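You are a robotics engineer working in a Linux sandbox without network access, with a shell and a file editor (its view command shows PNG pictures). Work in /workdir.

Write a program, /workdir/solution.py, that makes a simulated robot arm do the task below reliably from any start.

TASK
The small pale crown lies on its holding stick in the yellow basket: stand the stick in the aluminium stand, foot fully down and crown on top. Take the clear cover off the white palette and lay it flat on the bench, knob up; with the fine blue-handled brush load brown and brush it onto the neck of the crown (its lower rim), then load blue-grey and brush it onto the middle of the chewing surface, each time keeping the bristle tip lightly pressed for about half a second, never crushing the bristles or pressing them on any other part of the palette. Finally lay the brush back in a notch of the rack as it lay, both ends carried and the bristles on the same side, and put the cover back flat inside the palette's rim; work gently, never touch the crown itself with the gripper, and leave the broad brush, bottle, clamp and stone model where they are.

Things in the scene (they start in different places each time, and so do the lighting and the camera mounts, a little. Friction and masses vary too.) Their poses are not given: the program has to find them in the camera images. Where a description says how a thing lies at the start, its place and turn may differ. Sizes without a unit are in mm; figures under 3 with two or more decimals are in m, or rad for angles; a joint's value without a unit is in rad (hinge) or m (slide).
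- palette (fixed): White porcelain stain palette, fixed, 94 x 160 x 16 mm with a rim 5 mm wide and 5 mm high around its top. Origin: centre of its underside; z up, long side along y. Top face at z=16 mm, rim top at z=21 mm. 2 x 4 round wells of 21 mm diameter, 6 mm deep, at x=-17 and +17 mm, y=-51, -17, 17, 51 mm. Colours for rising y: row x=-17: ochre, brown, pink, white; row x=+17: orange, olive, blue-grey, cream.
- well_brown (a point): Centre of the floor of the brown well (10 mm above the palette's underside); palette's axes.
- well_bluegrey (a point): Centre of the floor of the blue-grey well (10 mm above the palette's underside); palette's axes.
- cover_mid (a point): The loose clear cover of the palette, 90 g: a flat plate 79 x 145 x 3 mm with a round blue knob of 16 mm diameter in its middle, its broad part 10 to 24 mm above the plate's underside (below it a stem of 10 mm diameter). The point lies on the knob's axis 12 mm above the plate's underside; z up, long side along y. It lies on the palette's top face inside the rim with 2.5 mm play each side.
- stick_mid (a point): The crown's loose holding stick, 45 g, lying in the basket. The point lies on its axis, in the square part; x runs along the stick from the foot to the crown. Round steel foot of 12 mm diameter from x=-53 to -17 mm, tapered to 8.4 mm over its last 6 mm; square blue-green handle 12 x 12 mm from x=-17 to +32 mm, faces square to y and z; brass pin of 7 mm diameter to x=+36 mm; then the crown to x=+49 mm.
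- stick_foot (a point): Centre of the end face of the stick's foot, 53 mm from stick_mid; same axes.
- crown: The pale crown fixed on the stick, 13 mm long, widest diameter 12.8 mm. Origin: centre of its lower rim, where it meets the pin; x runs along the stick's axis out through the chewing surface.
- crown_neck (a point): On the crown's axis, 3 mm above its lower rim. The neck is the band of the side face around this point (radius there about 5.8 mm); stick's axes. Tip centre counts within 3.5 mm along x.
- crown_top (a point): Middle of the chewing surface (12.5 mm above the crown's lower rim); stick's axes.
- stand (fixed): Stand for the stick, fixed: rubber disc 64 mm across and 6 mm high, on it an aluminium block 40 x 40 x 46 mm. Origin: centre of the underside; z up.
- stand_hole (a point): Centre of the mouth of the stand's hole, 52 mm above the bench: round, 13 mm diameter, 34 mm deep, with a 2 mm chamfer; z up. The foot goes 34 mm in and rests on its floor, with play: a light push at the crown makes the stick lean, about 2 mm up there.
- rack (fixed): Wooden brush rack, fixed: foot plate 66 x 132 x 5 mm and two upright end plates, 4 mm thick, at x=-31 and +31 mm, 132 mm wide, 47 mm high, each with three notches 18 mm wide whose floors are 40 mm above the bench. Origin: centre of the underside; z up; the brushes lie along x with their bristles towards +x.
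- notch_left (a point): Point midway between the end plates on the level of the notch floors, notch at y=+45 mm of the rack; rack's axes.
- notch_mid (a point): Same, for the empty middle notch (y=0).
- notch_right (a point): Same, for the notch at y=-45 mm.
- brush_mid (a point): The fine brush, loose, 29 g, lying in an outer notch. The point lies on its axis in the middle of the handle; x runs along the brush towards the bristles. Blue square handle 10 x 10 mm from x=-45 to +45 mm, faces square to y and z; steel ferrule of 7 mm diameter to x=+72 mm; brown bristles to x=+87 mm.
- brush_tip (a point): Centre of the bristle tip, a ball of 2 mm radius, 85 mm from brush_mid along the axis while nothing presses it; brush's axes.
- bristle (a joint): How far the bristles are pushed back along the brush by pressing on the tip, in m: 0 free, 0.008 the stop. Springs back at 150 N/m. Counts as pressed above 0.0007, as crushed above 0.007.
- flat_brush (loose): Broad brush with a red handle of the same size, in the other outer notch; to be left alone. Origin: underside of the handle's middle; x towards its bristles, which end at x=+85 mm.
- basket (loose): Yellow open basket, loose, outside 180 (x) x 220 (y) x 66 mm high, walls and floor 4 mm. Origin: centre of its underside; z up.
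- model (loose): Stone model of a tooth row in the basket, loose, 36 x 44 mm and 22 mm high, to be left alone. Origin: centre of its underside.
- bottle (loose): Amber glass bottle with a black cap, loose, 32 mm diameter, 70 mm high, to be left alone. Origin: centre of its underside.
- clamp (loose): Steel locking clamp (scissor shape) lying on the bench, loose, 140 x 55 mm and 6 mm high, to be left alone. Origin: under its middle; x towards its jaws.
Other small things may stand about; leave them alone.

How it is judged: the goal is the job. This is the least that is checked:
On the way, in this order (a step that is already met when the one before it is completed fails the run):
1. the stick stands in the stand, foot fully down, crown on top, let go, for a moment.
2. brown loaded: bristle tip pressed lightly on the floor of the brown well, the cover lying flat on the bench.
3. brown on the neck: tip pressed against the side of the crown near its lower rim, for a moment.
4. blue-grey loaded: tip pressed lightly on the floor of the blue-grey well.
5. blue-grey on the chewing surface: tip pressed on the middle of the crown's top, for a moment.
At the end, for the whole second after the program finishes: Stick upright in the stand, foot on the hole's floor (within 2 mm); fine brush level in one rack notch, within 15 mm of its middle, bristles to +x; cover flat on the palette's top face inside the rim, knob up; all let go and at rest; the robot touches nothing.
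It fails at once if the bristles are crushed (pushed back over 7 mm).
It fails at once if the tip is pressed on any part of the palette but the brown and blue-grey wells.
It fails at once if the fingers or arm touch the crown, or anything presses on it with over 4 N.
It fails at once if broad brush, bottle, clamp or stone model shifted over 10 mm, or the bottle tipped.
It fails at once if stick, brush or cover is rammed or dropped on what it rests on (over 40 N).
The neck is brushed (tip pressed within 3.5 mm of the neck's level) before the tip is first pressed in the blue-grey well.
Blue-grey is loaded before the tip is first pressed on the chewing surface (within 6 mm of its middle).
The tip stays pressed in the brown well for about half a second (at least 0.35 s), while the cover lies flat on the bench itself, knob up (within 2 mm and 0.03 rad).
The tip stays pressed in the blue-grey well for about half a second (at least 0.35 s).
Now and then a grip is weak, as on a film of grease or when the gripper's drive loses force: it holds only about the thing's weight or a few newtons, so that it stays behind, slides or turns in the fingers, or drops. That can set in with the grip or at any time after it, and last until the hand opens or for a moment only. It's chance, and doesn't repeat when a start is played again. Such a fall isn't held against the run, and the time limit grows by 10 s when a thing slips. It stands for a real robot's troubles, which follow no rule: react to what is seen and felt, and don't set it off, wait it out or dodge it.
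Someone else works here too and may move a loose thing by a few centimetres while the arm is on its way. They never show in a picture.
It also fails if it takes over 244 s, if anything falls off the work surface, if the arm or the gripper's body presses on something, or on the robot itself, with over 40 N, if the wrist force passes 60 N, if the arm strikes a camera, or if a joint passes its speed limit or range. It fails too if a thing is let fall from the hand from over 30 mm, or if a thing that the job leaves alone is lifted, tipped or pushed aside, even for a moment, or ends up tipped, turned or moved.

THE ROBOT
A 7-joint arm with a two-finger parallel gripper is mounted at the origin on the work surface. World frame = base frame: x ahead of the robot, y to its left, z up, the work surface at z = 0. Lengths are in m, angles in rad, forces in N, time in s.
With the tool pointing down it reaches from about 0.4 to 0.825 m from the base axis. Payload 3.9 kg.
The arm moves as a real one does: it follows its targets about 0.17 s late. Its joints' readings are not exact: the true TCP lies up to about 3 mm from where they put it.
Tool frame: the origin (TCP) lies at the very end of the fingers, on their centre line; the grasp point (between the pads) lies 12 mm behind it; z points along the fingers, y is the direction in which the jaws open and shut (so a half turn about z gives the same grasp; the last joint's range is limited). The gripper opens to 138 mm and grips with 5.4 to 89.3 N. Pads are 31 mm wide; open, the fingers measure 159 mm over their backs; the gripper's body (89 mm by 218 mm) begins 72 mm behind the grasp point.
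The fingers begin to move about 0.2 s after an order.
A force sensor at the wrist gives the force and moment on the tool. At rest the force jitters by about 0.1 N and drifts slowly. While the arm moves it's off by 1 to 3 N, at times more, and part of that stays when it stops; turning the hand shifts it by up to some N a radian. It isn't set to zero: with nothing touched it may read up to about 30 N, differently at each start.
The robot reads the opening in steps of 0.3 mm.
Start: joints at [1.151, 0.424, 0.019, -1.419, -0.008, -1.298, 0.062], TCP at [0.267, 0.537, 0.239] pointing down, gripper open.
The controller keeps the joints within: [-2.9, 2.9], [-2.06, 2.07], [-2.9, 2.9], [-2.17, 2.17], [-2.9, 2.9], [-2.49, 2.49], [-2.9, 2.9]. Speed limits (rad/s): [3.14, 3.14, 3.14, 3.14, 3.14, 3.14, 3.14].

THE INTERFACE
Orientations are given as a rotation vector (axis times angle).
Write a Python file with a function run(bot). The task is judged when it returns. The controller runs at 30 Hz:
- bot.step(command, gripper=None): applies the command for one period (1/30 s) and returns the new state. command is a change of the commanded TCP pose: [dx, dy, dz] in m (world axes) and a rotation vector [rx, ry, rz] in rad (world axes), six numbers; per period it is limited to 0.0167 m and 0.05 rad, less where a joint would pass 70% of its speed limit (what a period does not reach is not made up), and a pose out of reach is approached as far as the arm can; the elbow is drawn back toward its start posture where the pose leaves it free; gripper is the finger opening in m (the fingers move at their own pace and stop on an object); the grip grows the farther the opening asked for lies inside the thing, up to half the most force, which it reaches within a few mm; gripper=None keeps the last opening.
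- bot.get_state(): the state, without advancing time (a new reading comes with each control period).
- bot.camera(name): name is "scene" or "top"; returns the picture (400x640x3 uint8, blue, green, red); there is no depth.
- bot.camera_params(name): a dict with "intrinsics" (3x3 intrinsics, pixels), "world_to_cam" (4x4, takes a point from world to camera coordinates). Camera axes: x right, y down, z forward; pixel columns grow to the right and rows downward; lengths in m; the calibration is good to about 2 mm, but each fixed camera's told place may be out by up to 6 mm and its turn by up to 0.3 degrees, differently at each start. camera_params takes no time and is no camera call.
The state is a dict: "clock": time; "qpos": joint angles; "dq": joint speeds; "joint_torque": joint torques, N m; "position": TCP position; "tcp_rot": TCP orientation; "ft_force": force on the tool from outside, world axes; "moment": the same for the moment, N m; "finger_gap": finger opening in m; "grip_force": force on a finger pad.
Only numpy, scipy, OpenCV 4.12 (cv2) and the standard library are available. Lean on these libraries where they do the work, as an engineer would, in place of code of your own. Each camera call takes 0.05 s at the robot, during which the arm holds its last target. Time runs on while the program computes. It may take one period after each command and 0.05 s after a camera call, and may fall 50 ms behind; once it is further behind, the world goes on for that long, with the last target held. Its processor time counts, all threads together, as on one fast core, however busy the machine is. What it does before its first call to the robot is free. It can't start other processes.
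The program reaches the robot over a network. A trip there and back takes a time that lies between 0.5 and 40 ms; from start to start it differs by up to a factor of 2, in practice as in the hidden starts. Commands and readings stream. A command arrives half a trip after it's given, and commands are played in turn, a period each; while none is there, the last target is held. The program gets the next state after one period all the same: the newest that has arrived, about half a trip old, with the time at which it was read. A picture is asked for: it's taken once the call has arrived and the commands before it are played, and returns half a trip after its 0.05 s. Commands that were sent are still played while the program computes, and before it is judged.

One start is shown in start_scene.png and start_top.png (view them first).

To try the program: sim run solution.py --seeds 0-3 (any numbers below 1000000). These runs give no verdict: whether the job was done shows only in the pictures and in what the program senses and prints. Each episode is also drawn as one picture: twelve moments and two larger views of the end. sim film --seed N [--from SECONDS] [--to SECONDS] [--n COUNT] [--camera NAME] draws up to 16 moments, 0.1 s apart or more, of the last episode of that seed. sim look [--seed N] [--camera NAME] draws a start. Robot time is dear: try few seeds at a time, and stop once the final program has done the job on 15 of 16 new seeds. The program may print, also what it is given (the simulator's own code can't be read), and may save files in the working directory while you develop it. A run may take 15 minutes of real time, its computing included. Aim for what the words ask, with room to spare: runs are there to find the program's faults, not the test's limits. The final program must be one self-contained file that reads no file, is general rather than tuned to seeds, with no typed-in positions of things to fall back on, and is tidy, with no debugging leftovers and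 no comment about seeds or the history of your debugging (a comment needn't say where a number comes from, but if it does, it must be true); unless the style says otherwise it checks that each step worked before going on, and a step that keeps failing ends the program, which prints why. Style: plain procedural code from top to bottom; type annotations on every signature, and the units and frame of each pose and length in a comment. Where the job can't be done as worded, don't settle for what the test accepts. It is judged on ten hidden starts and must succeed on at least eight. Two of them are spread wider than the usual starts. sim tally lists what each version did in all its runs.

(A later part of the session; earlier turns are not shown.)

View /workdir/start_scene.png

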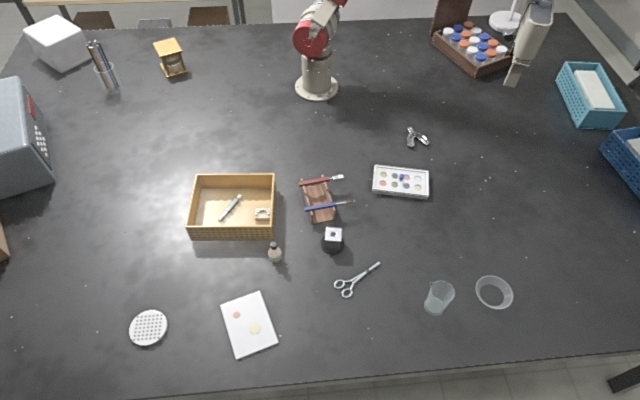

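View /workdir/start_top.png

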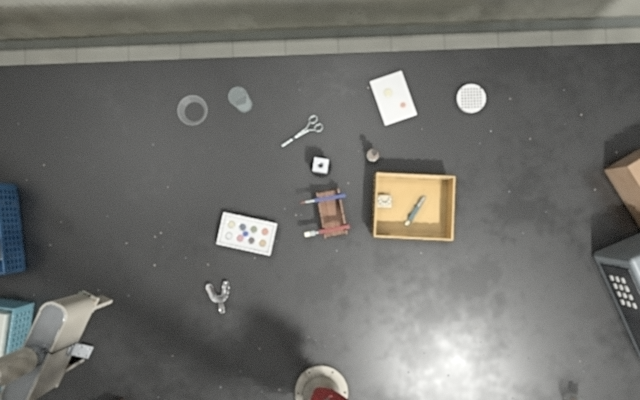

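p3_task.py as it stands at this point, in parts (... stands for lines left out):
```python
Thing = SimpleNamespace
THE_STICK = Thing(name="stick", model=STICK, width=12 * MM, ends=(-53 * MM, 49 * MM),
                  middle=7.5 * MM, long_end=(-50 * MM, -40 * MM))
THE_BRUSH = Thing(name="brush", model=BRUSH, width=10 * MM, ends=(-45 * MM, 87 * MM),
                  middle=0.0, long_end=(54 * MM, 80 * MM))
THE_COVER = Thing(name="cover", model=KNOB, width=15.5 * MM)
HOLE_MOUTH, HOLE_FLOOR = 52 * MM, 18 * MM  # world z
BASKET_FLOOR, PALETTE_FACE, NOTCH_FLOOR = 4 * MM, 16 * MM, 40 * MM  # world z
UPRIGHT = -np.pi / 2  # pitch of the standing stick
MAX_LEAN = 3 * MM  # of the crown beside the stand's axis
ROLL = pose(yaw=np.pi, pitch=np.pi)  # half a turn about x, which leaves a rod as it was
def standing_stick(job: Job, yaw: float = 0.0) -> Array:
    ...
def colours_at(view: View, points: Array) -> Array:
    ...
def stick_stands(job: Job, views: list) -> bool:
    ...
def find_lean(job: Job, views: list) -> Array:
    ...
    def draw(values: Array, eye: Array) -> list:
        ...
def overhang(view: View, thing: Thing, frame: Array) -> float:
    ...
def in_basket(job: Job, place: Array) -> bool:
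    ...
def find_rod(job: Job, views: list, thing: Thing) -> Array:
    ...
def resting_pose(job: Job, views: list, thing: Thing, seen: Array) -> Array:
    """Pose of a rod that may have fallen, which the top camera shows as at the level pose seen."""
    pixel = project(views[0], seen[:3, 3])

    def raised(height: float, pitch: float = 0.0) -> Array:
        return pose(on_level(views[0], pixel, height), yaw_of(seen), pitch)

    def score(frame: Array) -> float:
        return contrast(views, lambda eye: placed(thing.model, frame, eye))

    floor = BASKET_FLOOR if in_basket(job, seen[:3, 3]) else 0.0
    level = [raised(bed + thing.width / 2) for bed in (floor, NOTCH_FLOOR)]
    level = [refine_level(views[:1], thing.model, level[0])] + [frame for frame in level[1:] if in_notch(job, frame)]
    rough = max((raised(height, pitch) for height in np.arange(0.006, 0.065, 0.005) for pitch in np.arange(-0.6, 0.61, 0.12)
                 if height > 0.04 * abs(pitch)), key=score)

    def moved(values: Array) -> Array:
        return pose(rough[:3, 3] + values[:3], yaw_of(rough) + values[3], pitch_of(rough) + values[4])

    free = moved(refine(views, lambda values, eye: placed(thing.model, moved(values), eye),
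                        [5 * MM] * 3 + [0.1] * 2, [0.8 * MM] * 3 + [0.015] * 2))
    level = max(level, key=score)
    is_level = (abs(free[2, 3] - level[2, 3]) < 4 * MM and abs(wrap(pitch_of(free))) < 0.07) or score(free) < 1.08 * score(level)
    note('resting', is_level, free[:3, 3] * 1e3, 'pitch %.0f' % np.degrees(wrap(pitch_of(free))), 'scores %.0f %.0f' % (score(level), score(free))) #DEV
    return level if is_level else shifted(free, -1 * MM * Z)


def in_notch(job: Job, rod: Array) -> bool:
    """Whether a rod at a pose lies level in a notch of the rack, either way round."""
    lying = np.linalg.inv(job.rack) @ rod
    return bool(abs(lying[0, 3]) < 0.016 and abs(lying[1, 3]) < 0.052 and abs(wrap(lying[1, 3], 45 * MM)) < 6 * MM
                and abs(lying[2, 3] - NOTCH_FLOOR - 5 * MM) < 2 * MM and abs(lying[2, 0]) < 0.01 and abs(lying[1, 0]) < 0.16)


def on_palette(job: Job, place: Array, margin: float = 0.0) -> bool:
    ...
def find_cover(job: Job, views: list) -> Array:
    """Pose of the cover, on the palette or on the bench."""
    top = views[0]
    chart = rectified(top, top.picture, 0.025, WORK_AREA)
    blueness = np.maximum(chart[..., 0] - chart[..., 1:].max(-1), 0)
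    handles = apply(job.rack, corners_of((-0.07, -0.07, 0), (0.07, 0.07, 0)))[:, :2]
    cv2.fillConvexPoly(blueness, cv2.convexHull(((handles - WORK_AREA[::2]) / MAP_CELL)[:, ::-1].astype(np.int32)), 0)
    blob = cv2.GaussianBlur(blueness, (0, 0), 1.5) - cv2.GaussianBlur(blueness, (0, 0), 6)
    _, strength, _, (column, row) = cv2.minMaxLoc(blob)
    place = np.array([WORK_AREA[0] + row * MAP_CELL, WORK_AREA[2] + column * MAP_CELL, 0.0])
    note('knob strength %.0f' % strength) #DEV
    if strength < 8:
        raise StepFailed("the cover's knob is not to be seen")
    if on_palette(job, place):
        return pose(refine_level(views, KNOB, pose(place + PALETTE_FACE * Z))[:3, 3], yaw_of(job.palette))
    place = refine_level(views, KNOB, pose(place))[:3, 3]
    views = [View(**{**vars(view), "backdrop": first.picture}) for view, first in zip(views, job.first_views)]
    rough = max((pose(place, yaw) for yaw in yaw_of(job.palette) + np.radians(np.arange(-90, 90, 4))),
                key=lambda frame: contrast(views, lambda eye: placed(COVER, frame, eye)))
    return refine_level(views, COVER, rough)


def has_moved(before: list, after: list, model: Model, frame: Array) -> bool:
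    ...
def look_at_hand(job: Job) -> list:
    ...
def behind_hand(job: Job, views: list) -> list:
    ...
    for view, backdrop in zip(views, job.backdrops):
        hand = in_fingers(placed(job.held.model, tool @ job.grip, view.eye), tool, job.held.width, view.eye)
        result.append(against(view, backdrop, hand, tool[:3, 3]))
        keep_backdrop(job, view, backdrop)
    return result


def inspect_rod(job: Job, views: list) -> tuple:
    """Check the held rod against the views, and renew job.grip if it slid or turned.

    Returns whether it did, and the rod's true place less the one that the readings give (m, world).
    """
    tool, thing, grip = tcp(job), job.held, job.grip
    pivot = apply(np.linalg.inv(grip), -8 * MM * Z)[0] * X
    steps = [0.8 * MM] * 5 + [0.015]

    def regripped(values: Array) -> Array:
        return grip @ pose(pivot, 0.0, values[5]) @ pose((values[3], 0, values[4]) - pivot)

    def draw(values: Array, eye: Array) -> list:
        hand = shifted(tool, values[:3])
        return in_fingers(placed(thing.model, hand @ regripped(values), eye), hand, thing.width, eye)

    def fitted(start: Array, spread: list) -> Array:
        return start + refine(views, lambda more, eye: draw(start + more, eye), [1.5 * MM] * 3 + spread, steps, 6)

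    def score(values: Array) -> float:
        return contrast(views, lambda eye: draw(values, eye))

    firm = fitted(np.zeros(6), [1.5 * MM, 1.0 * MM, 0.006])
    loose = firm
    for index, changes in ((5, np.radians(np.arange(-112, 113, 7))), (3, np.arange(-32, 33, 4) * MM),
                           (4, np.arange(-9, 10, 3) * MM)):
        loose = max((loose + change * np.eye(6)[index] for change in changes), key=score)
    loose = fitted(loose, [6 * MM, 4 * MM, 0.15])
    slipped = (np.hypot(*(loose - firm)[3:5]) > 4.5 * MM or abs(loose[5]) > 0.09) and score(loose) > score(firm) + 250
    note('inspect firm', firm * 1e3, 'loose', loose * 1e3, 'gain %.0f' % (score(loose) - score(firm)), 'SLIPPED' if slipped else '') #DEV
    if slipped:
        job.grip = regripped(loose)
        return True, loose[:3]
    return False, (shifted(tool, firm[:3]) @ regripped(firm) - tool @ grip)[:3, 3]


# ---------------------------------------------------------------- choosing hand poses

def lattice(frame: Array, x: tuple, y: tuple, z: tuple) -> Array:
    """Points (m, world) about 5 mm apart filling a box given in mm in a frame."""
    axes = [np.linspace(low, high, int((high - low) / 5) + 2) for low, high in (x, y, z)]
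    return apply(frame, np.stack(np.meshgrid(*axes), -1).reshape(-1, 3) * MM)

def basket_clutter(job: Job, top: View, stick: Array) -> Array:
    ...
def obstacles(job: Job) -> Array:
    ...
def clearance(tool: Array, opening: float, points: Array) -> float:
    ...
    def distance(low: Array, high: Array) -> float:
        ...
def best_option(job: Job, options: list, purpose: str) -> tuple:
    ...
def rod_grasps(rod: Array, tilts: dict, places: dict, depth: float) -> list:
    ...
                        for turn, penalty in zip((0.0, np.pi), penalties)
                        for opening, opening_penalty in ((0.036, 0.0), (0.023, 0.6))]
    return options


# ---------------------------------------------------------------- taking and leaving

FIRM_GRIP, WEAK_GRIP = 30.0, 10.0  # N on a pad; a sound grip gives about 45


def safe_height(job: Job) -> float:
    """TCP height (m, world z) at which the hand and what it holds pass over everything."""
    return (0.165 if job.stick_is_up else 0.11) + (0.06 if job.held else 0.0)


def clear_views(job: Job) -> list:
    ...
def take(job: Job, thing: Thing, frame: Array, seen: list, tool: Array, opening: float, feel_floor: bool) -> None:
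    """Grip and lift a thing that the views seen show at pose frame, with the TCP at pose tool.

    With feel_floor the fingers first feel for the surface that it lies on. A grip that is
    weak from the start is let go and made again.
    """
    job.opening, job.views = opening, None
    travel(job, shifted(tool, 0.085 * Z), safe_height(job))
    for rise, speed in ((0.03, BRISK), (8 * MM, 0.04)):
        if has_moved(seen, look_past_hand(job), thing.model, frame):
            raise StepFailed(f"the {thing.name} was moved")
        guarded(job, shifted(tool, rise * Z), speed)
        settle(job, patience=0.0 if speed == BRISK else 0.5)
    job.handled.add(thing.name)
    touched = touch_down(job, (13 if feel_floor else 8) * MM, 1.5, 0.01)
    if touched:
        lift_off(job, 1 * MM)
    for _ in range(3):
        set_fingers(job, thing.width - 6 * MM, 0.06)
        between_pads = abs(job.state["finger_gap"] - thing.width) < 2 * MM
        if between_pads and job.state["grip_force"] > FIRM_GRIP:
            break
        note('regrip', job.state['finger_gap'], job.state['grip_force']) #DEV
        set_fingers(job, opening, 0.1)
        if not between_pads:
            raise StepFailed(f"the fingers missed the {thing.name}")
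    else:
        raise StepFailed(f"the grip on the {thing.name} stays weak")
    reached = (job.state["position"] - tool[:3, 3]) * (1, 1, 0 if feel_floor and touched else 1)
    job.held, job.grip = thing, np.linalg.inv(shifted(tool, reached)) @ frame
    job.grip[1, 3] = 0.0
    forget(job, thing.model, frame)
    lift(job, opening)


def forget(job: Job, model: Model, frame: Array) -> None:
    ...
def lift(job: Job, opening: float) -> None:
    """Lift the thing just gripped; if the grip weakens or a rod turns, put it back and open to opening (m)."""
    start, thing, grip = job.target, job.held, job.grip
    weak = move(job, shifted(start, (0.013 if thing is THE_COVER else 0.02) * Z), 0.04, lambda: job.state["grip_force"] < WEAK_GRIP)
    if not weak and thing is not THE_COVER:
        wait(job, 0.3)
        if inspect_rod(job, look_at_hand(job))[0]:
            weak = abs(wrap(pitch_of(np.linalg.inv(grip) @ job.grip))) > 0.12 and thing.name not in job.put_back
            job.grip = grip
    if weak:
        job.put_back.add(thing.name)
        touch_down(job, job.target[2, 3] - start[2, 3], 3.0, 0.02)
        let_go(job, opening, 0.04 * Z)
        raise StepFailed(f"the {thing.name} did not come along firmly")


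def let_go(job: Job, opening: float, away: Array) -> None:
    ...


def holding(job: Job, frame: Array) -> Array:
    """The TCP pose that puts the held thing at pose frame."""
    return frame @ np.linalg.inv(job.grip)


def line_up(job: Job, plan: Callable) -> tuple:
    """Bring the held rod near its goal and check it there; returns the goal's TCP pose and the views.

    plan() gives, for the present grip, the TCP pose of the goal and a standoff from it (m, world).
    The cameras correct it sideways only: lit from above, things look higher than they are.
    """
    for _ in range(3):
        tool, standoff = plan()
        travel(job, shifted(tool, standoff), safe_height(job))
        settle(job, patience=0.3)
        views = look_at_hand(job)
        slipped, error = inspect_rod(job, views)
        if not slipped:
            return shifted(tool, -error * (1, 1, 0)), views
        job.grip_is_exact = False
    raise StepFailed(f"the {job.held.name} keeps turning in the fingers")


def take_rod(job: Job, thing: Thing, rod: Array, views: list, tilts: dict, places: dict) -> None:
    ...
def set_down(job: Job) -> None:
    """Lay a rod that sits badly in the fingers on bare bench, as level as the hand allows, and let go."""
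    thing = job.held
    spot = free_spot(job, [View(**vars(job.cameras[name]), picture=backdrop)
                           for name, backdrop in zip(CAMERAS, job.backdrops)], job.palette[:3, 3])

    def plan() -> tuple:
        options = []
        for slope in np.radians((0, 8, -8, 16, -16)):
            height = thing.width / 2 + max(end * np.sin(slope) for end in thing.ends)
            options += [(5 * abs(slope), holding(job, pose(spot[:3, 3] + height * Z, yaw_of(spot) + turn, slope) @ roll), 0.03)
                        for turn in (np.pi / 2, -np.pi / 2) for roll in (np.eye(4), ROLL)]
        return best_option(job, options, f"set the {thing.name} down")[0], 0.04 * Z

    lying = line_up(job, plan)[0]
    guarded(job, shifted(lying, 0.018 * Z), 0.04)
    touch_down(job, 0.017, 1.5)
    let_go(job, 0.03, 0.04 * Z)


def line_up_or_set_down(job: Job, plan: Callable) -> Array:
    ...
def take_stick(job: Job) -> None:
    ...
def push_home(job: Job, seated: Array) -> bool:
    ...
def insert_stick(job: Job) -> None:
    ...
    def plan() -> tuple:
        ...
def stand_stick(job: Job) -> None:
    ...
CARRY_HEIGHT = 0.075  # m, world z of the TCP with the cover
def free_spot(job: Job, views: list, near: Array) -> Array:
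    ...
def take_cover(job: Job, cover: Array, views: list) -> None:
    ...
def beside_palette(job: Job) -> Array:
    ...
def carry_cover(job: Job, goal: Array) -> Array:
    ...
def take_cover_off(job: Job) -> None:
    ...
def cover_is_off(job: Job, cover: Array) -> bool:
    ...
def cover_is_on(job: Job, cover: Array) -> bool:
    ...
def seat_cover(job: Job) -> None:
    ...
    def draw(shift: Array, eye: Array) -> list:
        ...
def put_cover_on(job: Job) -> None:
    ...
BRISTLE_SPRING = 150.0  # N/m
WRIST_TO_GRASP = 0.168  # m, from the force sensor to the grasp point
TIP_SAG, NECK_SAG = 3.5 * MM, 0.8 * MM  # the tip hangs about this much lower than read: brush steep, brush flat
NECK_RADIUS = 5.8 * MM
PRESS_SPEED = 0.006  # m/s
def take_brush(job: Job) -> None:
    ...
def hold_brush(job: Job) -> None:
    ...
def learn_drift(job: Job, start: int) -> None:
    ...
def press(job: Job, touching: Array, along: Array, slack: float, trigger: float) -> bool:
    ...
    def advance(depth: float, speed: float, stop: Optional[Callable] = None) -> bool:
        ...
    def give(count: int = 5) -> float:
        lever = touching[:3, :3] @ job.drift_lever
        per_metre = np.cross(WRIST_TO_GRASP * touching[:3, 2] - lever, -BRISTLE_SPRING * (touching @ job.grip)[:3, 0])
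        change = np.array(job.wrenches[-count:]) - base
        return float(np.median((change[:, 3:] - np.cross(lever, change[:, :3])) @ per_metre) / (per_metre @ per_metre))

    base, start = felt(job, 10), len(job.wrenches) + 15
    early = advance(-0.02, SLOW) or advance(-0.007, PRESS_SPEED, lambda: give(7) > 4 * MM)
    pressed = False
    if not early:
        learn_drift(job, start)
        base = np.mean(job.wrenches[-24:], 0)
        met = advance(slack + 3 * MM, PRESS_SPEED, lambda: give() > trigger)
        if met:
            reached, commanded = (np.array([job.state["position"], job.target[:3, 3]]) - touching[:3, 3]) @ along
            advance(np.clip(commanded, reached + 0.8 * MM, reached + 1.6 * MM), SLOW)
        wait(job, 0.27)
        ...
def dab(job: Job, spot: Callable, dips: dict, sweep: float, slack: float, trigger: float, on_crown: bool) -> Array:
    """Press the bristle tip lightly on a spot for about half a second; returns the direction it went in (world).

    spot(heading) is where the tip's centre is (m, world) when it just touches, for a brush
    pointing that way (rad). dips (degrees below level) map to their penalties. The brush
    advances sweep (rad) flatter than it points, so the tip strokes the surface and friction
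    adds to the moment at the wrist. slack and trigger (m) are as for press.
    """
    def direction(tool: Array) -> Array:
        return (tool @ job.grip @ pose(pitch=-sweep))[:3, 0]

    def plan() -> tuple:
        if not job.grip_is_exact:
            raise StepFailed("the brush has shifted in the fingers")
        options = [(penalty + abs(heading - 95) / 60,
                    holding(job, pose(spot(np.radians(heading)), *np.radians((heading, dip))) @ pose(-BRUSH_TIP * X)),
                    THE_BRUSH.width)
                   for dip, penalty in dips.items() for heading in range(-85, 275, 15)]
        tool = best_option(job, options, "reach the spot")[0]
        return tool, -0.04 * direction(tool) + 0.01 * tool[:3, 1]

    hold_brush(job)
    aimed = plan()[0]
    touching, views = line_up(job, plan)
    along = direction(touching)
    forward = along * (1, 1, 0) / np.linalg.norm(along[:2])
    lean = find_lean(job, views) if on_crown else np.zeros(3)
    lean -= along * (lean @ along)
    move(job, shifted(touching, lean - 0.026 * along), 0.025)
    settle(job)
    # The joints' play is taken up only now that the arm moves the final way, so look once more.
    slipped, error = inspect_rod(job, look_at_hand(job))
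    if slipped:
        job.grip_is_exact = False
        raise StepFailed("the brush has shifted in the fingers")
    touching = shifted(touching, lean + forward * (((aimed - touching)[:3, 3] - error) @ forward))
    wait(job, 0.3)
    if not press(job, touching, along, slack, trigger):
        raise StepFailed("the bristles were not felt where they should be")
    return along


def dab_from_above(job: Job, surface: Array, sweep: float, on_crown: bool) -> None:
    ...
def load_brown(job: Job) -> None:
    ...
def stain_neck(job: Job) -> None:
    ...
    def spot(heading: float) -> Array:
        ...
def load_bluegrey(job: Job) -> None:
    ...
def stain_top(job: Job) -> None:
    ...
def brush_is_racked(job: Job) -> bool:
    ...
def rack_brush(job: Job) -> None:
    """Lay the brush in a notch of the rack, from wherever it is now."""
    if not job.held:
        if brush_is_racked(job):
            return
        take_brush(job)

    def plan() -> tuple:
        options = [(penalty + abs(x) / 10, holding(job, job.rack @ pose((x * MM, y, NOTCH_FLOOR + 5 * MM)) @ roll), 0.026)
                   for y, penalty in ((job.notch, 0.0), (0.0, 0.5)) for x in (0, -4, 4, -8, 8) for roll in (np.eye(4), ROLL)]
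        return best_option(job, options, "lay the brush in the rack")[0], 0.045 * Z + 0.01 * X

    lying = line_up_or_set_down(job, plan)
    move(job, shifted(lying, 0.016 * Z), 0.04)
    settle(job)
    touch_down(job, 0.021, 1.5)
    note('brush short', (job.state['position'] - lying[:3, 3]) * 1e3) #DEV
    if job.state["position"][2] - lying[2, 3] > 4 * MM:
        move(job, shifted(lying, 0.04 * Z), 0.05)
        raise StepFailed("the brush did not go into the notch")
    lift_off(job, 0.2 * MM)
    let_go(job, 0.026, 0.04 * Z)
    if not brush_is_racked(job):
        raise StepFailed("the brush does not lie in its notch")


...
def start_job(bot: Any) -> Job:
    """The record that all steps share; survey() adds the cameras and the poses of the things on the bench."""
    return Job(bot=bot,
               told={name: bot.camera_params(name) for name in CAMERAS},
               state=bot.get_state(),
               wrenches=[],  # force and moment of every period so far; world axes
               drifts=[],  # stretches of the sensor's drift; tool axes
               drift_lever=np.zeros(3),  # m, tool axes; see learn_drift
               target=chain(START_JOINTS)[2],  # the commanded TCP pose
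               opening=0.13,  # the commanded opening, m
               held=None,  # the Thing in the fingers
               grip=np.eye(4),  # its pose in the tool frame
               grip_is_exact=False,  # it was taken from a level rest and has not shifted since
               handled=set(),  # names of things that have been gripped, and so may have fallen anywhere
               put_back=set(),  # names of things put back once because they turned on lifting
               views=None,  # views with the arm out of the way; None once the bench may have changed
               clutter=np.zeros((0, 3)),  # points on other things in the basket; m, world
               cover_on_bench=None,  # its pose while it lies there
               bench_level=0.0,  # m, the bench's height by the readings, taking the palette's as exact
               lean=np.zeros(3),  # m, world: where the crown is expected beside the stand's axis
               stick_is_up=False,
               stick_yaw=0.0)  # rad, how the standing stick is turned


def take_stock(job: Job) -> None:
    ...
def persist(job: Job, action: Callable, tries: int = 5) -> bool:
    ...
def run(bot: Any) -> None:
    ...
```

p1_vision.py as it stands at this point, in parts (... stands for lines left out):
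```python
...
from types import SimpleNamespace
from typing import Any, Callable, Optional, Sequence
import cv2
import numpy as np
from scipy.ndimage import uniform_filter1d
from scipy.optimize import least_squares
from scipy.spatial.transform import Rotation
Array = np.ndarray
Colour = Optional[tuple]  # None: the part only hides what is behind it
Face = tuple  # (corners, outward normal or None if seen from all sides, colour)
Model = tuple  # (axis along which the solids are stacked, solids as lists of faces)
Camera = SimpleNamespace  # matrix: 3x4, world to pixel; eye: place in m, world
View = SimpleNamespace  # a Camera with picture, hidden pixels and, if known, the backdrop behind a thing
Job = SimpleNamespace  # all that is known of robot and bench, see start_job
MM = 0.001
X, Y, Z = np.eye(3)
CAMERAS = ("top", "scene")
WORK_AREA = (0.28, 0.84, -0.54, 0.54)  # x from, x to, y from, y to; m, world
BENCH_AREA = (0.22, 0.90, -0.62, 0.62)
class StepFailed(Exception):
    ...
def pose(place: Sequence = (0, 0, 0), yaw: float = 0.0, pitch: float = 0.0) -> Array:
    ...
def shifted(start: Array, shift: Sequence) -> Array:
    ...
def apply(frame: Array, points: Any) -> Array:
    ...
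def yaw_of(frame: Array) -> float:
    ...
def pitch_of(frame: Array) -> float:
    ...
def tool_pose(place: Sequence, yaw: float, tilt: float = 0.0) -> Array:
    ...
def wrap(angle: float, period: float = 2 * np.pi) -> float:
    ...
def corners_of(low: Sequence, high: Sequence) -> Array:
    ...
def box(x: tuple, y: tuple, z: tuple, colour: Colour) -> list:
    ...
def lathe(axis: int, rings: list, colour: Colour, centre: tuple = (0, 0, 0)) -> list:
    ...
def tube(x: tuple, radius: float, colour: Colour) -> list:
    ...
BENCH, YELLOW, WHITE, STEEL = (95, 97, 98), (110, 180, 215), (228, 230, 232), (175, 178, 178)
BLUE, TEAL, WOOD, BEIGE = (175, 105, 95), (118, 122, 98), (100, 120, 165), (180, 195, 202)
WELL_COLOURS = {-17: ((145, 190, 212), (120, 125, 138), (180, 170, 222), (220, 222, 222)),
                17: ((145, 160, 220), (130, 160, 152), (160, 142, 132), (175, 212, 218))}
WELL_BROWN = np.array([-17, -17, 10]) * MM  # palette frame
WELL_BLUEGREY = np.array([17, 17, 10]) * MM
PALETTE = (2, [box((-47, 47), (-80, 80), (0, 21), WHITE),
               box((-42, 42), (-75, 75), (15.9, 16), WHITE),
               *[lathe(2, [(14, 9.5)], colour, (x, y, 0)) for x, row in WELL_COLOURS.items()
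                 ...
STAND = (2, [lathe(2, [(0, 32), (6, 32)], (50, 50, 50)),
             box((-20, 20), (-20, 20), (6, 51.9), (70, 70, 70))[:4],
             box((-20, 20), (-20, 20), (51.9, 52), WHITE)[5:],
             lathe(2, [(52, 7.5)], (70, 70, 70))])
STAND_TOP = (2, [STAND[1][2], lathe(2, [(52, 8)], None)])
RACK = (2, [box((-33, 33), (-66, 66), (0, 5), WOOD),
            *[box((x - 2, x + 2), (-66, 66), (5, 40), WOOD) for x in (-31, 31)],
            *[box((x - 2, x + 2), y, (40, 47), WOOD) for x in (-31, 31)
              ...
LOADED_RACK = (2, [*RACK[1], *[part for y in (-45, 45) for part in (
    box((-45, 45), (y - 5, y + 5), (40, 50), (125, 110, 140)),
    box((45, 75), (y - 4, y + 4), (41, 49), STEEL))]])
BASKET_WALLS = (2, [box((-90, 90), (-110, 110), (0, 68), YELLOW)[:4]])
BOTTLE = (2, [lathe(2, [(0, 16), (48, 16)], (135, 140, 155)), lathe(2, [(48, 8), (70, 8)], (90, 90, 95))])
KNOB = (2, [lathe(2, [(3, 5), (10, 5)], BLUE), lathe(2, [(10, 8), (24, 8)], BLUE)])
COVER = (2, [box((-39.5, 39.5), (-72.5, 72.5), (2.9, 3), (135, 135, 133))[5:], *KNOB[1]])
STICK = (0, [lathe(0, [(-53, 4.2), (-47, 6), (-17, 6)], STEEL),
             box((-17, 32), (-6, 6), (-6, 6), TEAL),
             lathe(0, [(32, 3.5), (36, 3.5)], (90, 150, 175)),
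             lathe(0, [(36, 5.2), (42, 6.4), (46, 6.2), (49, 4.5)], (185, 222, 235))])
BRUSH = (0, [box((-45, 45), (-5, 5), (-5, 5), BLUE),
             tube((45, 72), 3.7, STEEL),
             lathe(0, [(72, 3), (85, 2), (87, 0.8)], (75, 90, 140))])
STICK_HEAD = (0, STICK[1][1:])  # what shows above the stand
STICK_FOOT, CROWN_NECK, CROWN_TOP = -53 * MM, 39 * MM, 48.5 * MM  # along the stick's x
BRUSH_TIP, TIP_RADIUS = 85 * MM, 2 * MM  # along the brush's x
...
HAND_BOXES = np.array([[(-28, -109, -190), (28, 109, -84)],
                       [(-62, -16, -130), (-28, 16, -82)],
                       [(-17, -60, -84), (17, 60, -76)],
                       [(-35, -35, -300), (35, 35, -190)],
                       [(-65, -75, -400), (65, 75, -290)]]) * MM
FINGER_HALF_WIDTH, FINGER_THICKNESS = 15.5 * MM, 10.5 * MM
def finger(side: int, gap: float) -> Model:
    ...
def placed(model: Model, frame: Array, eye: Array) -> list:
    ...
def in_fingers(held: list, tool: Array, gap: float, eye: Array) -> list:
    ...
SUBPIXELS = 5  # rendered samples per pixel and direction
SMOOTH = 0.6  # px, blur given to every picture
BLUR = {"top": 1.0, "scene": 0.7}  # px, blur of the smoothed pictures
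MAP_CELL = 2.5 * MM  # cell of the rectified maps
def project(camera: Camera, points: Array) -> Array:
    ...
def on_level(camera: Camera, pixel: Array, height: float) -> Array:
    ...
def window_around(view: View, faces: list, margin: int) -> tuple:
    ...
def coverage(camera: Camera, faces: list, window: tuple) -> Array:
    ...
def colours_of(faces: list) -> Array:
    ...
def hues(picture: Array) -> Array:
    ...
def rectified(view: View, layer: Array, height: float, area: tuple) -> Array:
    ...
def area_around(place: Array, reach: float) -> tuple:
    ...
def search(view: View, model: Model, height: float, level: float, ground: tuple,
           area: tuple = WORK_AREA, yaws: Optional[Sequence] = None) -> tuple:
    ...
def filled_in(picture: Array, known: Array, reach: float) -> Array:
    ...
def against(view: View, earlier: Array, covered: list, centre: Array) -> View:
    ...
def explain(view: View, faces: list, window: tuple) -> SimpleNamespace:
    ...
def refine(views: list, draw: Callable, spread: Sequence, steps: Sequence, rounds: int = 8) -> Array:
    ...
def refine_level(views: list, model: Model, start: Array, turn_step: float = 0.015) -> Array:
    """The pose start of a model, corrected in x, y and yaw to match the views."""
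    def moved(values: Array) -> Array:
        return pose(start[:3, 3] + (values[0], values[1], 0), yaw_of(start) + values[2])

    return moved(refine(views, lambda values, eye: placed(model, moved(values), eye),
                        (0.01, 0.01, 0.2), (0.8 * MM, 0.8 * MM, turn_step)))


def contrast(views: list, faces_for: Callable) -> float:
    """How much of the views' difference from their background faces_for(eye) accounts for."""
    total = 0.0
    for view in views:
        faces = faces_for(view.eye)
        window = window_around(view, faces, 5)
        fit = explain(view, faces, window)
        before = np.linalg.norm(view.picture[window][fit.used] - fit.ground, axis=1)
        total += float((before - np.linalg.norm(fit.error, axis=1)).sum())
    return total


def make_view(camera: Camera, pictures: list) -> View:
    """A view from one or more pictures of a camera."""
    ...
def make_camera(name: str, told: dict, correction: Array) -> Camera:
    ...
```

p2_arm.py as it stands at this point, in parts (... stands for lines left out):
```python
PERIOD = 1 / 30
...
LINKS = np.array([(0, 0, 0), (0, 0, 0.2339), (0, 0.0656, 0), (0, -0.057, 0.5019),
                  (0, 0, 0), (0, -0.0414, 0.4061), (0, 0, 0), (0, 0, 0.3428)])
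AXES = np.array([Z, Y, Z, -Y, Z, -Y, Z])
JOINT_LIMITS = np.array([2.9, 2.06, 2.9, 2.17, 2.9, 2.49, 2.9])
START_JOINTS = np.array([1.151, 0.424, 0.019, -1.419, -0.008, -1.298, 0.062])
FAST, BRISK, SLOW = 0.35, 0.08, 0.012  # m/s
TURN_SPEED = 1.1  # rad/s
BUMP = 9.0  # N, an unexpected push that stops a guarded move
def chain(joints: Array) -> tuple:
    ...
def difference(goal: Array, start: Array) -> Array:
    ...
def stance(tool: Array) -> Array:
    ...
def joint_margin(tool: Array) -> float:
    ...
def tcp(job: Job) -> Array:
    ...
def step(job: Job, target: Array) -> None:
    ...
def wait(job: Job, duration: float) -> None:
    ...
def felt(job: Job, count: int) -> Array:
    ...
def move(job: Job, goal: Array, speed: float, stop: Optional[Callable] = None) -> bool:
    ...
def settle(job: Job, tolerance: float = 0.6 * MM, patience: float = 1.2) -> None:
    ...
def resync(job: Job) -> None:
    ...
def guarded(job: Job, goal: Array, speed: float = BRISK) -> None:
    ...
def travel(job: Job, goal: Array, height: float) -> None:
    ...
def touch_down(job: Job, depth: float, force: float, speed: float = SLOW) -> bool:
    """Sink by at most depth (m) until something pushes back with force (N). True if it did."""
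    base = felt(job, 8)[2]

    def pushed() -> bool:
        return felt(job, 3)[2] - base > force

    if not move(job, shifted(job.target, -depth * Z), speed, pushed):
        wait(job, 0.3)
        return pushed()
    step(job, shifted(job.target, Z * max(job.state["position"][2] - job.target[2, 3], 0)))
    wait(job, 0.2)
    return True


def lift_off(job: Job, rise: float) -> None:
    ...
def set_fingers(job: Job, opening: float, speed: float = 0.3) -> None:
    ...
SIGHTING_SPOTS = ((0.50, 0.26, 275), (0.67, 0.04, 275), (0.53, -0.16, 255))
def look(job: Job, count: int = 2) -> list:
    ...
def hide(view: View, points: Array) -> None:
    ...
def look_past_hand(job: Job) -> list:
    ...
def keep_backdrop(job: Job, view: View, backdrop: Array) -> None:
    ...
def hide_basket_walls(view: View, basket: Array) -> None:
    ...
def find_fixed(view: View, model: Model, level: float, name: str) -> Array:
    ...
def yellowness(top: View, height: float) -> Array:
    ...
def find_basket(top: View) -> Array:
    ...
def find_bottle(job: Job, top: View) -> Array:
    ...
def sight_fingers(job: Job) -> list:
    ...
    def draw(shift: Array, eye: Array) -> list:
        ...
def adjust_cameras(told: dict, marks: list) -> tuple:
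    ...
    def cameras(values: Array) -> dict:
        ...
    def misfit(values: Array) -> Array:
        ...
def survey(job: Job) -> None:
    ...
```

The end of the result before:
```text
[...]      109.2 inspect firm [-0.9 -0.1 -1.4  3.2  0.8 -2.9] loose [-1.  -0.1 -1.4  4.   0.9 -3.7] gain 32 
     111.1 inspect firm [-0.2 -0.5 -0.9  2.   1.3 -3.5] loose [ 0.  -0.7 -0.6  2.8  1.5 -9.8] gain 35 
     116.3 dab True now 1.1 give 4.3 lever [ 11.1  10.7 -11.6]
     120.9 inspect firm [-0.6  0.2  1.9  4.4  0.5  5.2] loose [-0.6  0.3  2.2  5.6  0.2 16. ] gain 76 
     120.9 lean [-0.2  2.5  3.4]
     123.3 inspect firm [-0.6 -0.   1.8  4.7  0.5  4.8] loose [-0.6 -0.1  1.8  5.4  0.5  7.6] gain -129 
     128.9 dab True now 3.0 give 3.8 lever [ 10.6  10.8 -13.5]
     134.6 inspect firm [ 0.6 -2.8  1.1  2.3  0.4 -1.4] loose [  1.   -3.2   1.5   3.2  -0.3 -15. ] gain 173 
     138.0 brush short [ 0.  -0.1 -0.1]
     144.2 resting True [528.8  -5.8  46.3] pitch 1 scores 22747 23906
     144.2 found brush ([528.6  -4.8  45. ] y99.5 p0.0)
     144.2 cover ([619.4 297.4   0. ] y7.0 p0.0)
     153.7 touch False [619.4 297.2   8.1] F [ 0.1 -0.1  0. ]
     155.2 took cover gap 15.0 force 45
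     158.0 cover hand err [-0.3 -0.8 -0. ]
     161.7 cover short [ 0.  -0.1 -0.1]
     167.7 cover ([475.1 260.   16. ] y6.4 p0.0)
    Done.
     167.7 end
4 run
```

```bash
cd /workdir && cat a5.py; cat lk.py; python3 a5.py 29 45 68 75
```

View /workdir/p1.png

```text
import pickle,numpy as np,sys,cv2,lib as S
from scipy.spatial.transform import Rotation as Ro
from plot import plot
from dbg import grid
ims=[];ims2=[]
for s in sys.argv[1:]:
    D=pickle.load(open(f'data/r{s}.pkl','rb'));L=D['steps'];g=lambda k:np.array([l[k] for l in L]);t=g('clock');R=Ro.from_rotvec(g('tcp_rot'));P=g('position');F=g('ft_force');M=g('moment')
    plot('_.png',t,[(s,np.c_[g('finger_gap').clip(0,.03)*1e3,g('grip_force')])],W=800,H=130);ims2.append(cv2.imread('_.png'))
    o=s
    for te,e in [x for x in D['events'] if x[1].startswith('dab')][:4]:
        i=np.where((t>te-2.2)&(t<te+1.))[0];k=np.searchsorted(t[i],te)-1;lev=np.array(e.split('[')[1].strip(']').split(),float)*1e-3
        y=R[i[k]].as_matrix()[:,1];m=(M[i]-np.cross(lev,F[i]))@y;m-=np.median(m[:20]);al=P[i[k]]-P[i[0]];al/=np.linalg.norm(al);d=(P[i]-P[i[k]])@al*1e3
        c=[(np.linalg.lstsq(np.c_[np.maximum(d[:k]-d0,0),np.ones(k)],m[:k],rcond=None),d0) for d0 in np.arange(-8,-.5,.1)];b,d0=min(c,key=lambda x:x[0][1][0] if len(x[0][1]) else 9)
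        on=t[i][d>d0+.7];o+=f' | depth {-d0:.1f} max {d.max()-d0:.1f} slope {b[0][0]*1e3:.0f} dur {on[-1]-on[0]:.2f}'
        plot('_.png',t[i],[(s,np.c_[m.clip(-.03,.12)*50,d.clip(-6,3)])],W=400,H=150);ims.append(cv2.imread('_.png'))
    print(o)
grid('p1.png',ims,4);grid('p2.png',ims2,2)
# lk.py seed t0 t1 [half] : crops round the TCP of the logged looks
import sys,pickle,numpy as np,cv2,lib as S
from dbg import grid
D=pickle.load(open(f'data/r{sys.argv[1]}.pkl','rb'));a,b=map(float,sys.argv[2:4]);h=int(sys.argv[4]) if len(sys.argv)>4 else 50;ims=[]
for l in D['looks']:
    if a<=l['t']<=b:
        j=l['job']
        for k,c in enumerate(S.CAMERAS):
            u=S.project(j['cameras'][c],j['state']['position'] if len(sys.argv)<6 else np.array(eval(sys.argv[5])));im=l['pics'][k].copy()
            m=np.unpackbits(l['hidden'][k]).reshape(400,640);im[(m>0)&(cv2.erode(m,np.ones((3,3)))==0)]//=np.array([1,2,1],'u1')
            im=cv2.resize(cv2.getRectSubPix(im,(2*h+1,2*h+1),tuple(map(float,u.round()))),(390,390),interpolation=cv2.INTER_CUBIC);cv2.putText(im,'%.1f'%l['t'],(5,20),0,.6,(0,255,255),2);ims.append(im)
grid('o.png',ims,4)
29 | depth 2.7 max 2.8 slope 26 dur 0.90 | depth 2.8 max 2.9 slope 16 dur 0.87 | depth 2.3 max 2.4 slope 29 dur 0.83 | depth 3.5 max 3.9 slope 21 dur 0.93
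45 | depth 2.4 max 2.4 slope 31 dur 0.83 | depth 2.9 max 2.9 slope 29 dur 0.93 | depth 2.0 max 2.0 slope 32 dur 0.77 | depth 3.2 max 3.3 slope 16 dur 1.00
68 | depth 2.9 max 3.0 slope 33 dur 0.93 | depth 3.2 max 3.2 slope 33 dur 1.03 | depth 2.7 max 2.8 slope 35 dur 0.90 | depth 3.4 max 3.5 slope 25 dur 1.03
75 | depth 2.8 max 2.9 slope 34 dur 0.87 | depth 4.2 max 4.2 slope 23 dur 1.17 | depth 2.5 max 2.6 slope 37 dur 0.83 | depth 3.3 max 3.4 slope 24 dur 1.03
```

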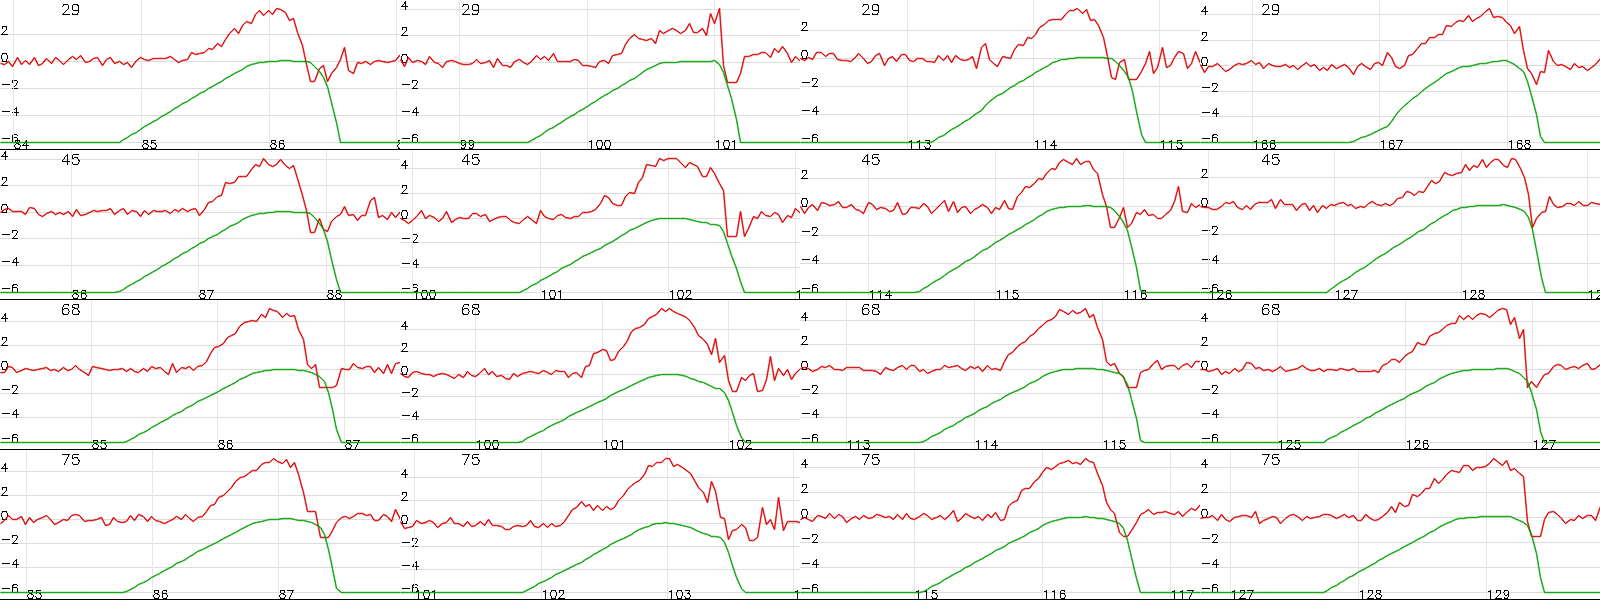

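```bash
cd /workdir && python3 lk.py 29 106 127 55; cat t8.py
```

View /workdir/o.png

```text
from rep import *
import sys
from multiprocessing import Pool
def f(s):
    out=[];S.note=lambda *a:out.append(' '.join(map(str,a)))
    D=load(s);rng=np.random.default_rng(1)
    j1,_=restore(D['looks'][-1]);first=[S.View(**vars(j1.cameras[c]),picture=D['looks'][0]['pics'][k].astype('f4')) for k,c in enumerate(S.CAMERAS)]
    for l in D['looks']:
        j,V=restore(l);j.first_views=first;j.stick_yaw=np.radians(290)
        if getattr(j,'stick_is_up',0) and (j.state['position'][1]>.5 or (j.held and j.state['position'][0]>.58)) and 'lean' in sys.argv:
            out.append(f'{s} t={l["t"]:.0f} {j.held and j.held.name}');S.find_lean(j,V)
            if not j.held:S.stick_stands(j,V)
        if j.held and j.held.name!='cover' and 'slip' in sys.argv and not(s=='5' and l['t']>107):
            g=j.grip;out.append(f'{s} t={l["t"]:.0f} {j.held.name}')
            for k in range(3):
                pv=S.apply(np.linalg.inv(g),-.008*S.Z)[0]*S.X;a,sl=((0,0),(rng.choice([-1,1])*rng.uniform(.12,.8),0),(0,rng.choice([-1,1])*rng.uniform(.006,.015)))[k]
                j.grip=g@S.pose(pv,0,a)@S.pose(-pv+sl*S.X);j.backdrops=[v.backdrop.copy() for v in V]
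                r=S.inspect_rod(j,S.behind_hand(j,V));e=np.linalg.inv(g)@j.grip
                if k: o=out.pop();out.append(f'      fake {np.degrees(a):.0f}deg {sl*1e3:.0f}mm -> {r[0]} resid {e[[0,2],3]*1e3} {np.degrees(S.wrap(S.pitch_of(e))):.1f} '+o[o.index('scores'):])
    return '\n'.join(out)
print('\n'.join(Pool(4).map(f,[a for a in sys.argv[1:] if a.isdigit()])))
```

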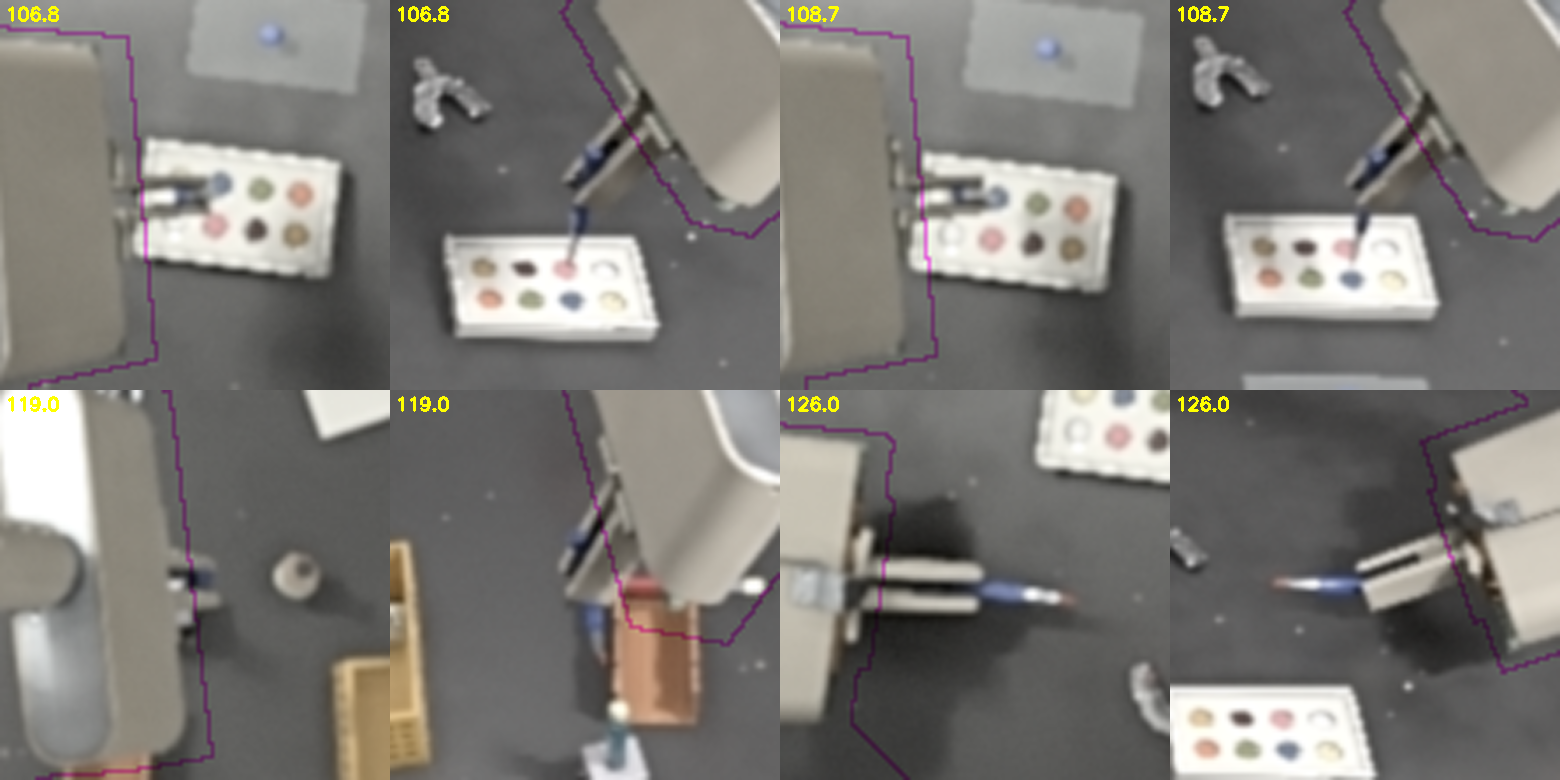

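```bash
cd /workdir && python3 - <<'P'
s=open('p3_task.py').read()
def rep(a,b,n=1):
    global s
    assert s.count(a)>=1,a
    s=s.replace(a,b) if n==0 else s.replace(a,b,n)
i=s.index("    floor = BASKET_FLOOR if in_basket"); j=s.index("def in_notch")
s=s[:i]+'''    def moved(values: Array) -> Array:
        return pose(rough[:3, 3] + values[:3], yaw_of(rough) + values[3], pitch_of(rough) + values[4])

    racked = raised(NOTCH_FLOOR + thing.width / 2)
    if in_notch(job, racked):
        return racked
    floor = BASKET_FLOOR if in_basket(job, seen[:3, 3]) else 0.0
    level = refine_level([top], thing.model, raised(floor + thing.width / 2))
    line = project(top, apply(level, np.outer(np.linspace(*thing.ends, 20), X)))
    if cdist(line, project(top, obstacles(job))).min() > 5:  # px; there is nothing for it to lean on
        return level
    rough = max((raised(height, pitch) for height in np.arange(0.006, 0.065, 0.005)
                 for pitch in np.arange(-0.6, 0.61, 0.12) if height > 0.04 * abs(pitch)), key=score)
    free = moved(refine(views, lambda values, eye: placed(thing.model, moved(values), eye),
                        [5 * MM] * 3 + [0.1] * 2, [0.8 * MM] * 3 + [0.015] * 2))
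    differs = abs(free[2, 3] - level[2, 3]) > 4 * MM or abs(wrap(pitch_of(free))) > 0.07
    note('resting', differs, free[:3, 3] * 1e3, 'pitch %.0f' % np.degrees(wrap(pitch_of(free))), 'scores %.0f %.0f' % (score(level), score(free))) #DEV
    return shifted(free, -1 * MM * Z) if differs and score(free) > 1.08 * score(level) else level


'''+s[j:]
rep('''    pixel = project(views[0], seen[:3, 3])

    def raised(height: float, pitch: float = 0.0) -> Array:
        return pose(on_level(views[0], pixel, height), yaw_of(seen), pitch)''','''    top = views[0]

    def raised(height: float, pitch: float = 0.0) -> Array:
        return pose(on_level(top, project(top, seen[:3, 3]), height), yaw_of(seen), pitch)''')
rep('''    """Whether a rod at a pose lies level in a notch of the rack, either way round."""''','''    """Whether a rod at a pose lies level in a notch of the rack, either way round."""''')
rep('''def inspect_rod(job: Job, views: list) -> tuple:
    """Check the held rod against the views, and renew job.grip if it slid or turned.

    Returns whether it did, and the rod's true place less the one that the readings give (m, world).
    """''','''def inspect_rod(job: Job, views: list) -> SimpleNamespace:
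    """Check the held rod against the views.

    error: its true place less the one that the readings give if it has not slipped (m, world);
    grip: its pose in the tool frame if it has; evidence: how much better a slip explains the views.
    """''')
i=s.index("    slipped = (np.hypot(*(loose"); j=s.index("# ---------------------------------------------------------------- choosing hand")
s=s[:i]+'''    differs = np.hypot(*(loose - firm)[3:5]) > 4.5 * MM or abs(loose[5]) > 0.09
    note('inspect firm', firm * 1e3, 'loose', loose * 1e3, 'gain %.0f' % (score(loose) - score(firm)), 'DIFFERS' if differs else '') #DEV
    return SimpleNamespace(error=(shifted(tool, firm[:3]) @ regripped(firm) - tool @ grip)[:3, 3],
                           grip=regripped(loose), evidence=score(loose) - score(firm) if differs else 0.0)


'''+s[j:]
rep('''    start, thing, grip = job.target, job.held, job.grip
    weak = move(job, shifted(start, (0.013 if thing is THE_COVER else 0.02) * Z), 0.04, lambda: job.state["grip_force"] < WEAK_GRIP)
    if not weak and thing is not THE_COVER:
        wait(job, 0.3)
        if inspect_rod(job, look_at_hand(job))[0]:
            weak = abs(wrap(pitch_of(np.linalg.inv(grip) @ job.grip))) > 0.12 and thing.name not in job.put_back
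            job.grip = grip
''','''    start, thing = job.target, job.held
    rise = 0.013 if thing is THE_COVER else 0.02
    weak = move(job, shifted(start, rise * Z), 0.04, lambda: job.state["grip_force"] < WEAK_GRIP)
    if not weak and thing is not THE_COVER and thing.name not in job.put_back:
        wait(job, 0.3)
        seen = inspect_rod(job, look_at_hand(job))
        weak = seen.evidence > SLIP_EVIDENCE and abs(wrap(pitch_of(np.linalg.inv(job.grip) @ seen.grip))) > 0.2
''')
rep('''FIRM_GRIP, WEAK_GRIP = 30.0, 10.0  # N on a pad; a sound grip gives about 45
''','''FIRM_GRIP, WEAK_GRIP = 30.0, 10.0  # N on a pad; a sound grip gives about 45
SLIP_EVIDENCE = 250.0  # grey levels summed over pixels, see inspect_rod
''')
rep('''    job.grip[1, 3] = 0.0
''','''    job.grip[1, 3], job.alarm_level = 0.0, SLIP_EVIDENCE
''')
rep('''def line_up(job: Job, plan''','''def bare_bench(job: Job) -> Array:
    """A pose, turned like the palette, on a stretch of bench that was bare when last seen."""
    remembered = [View(**vars(job.cameras[name]), picture=backdrop) for name, backdrop in zip(CAMERAS, job.backdrops)]
    return free_spot(job, remembered, job.palette[:3, 3])


def second_look(job: Job, evidence: float) -> None:
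    """Show a rod that seems, by that evidence, to have slipped to the cameras over bare bench; renew job.grip if it has."""
    place = bare_bench(job)[:3, 3] + safe_height(job) * Z
    options = [(abs(wrap(np.radians(yaw) - yaw_of(job.target))) / 2 + penalty,
                tool_pose(place, np.radians(yaw), np.radians(tilt)), job.held.width)
               for yaw in (95, 275) for tilt, penalty in ((45, 0.0), (20, 0.5))]
    travel(job, best_option(job, options, f"show the {job.held.name}")[0], safe_height(job))
    seen = inspect_rod(job, look_at_hand(job))
    note('second look', seen.evidence) #DEV
    if seen.evidence > SLIP_EVIDENCE:
        job.grip, job.grip_is_exact = seen.grip, False
    else:
        job.alarm_level = 2 * evidence


def line_up(job: Job, plan''')
rep('''        slipped, error = inspect_rod(job, views)
        if not slipped:
            return shifted(tool, -error * (1, 1, 0)), views
        job.grip_is_exact = False
''','''        seen = inspect_rod(job, views)
        if seen.evidence < job.alarm_level:
            return shifted(tool, -seen.error * (1, 1, 0)), views
        second_look(job, seen.evidence)
''')
rep('''    thing = job.held
    spot = free_spot(job, [View(**vars(job.cameras[name]), picture=backdrop)
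                           for name, backdrop in zip(CAMERAS, job.backdrops)], job.palette[:3, 3])
''','''    thing, spot = job.held, bare_bench(job)
''')
rep('''    slipped, error = inspect_rod(job, look_at_hand(job))
    if slipped:
        job.grip_is_exact = False
        raise StepFailed("the brush has shifted in the fingers")
    touching = shifted(touching, lean + forward * (((aimed - touching)[:3, 3] - error) @ forward))''','''    seen = inspect_rod(job, look_at_hand(job))
    if seen.evidence > job.alarm_level:
        second_look(job, seen.evidence)
        raise StepFailed("the brush seemed to shift in the fingers")
    touching = shifted(touching, lean + forward * (((aimed - touching)[:3, 3] - seen.error) @ forward))''')
rep("wait(job, 0.27)","wait(job, 0.2)")
rep('''    if job.state["position"][2] - lying[2, 3] > 4 * MM:
        move''','''    if job.grip_is_exact and job.state["position"][2] - lying[2, 3] > 4 * MM:
        job.grip_is_exact = False
        move''')
rep('''               handled=set(),''','''               alarm_level=SLIP_EVIDENCE,  # evidence of a slip that calls for a second look
               handled=set(),''')
open('p3_task.py','w').write(s)
v=open('p1_vision.py').read()
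v=v.replace("from scipy.spatial.transform","from scipy.spatial.distance import cdist\nfrom scipy.spatial.transform")
open('p1_vision.py','w').write(v)
P
python3 lk.py 45 136 148 45 "(0.48,0.02,0.04)"
```

View /workdir/o.png

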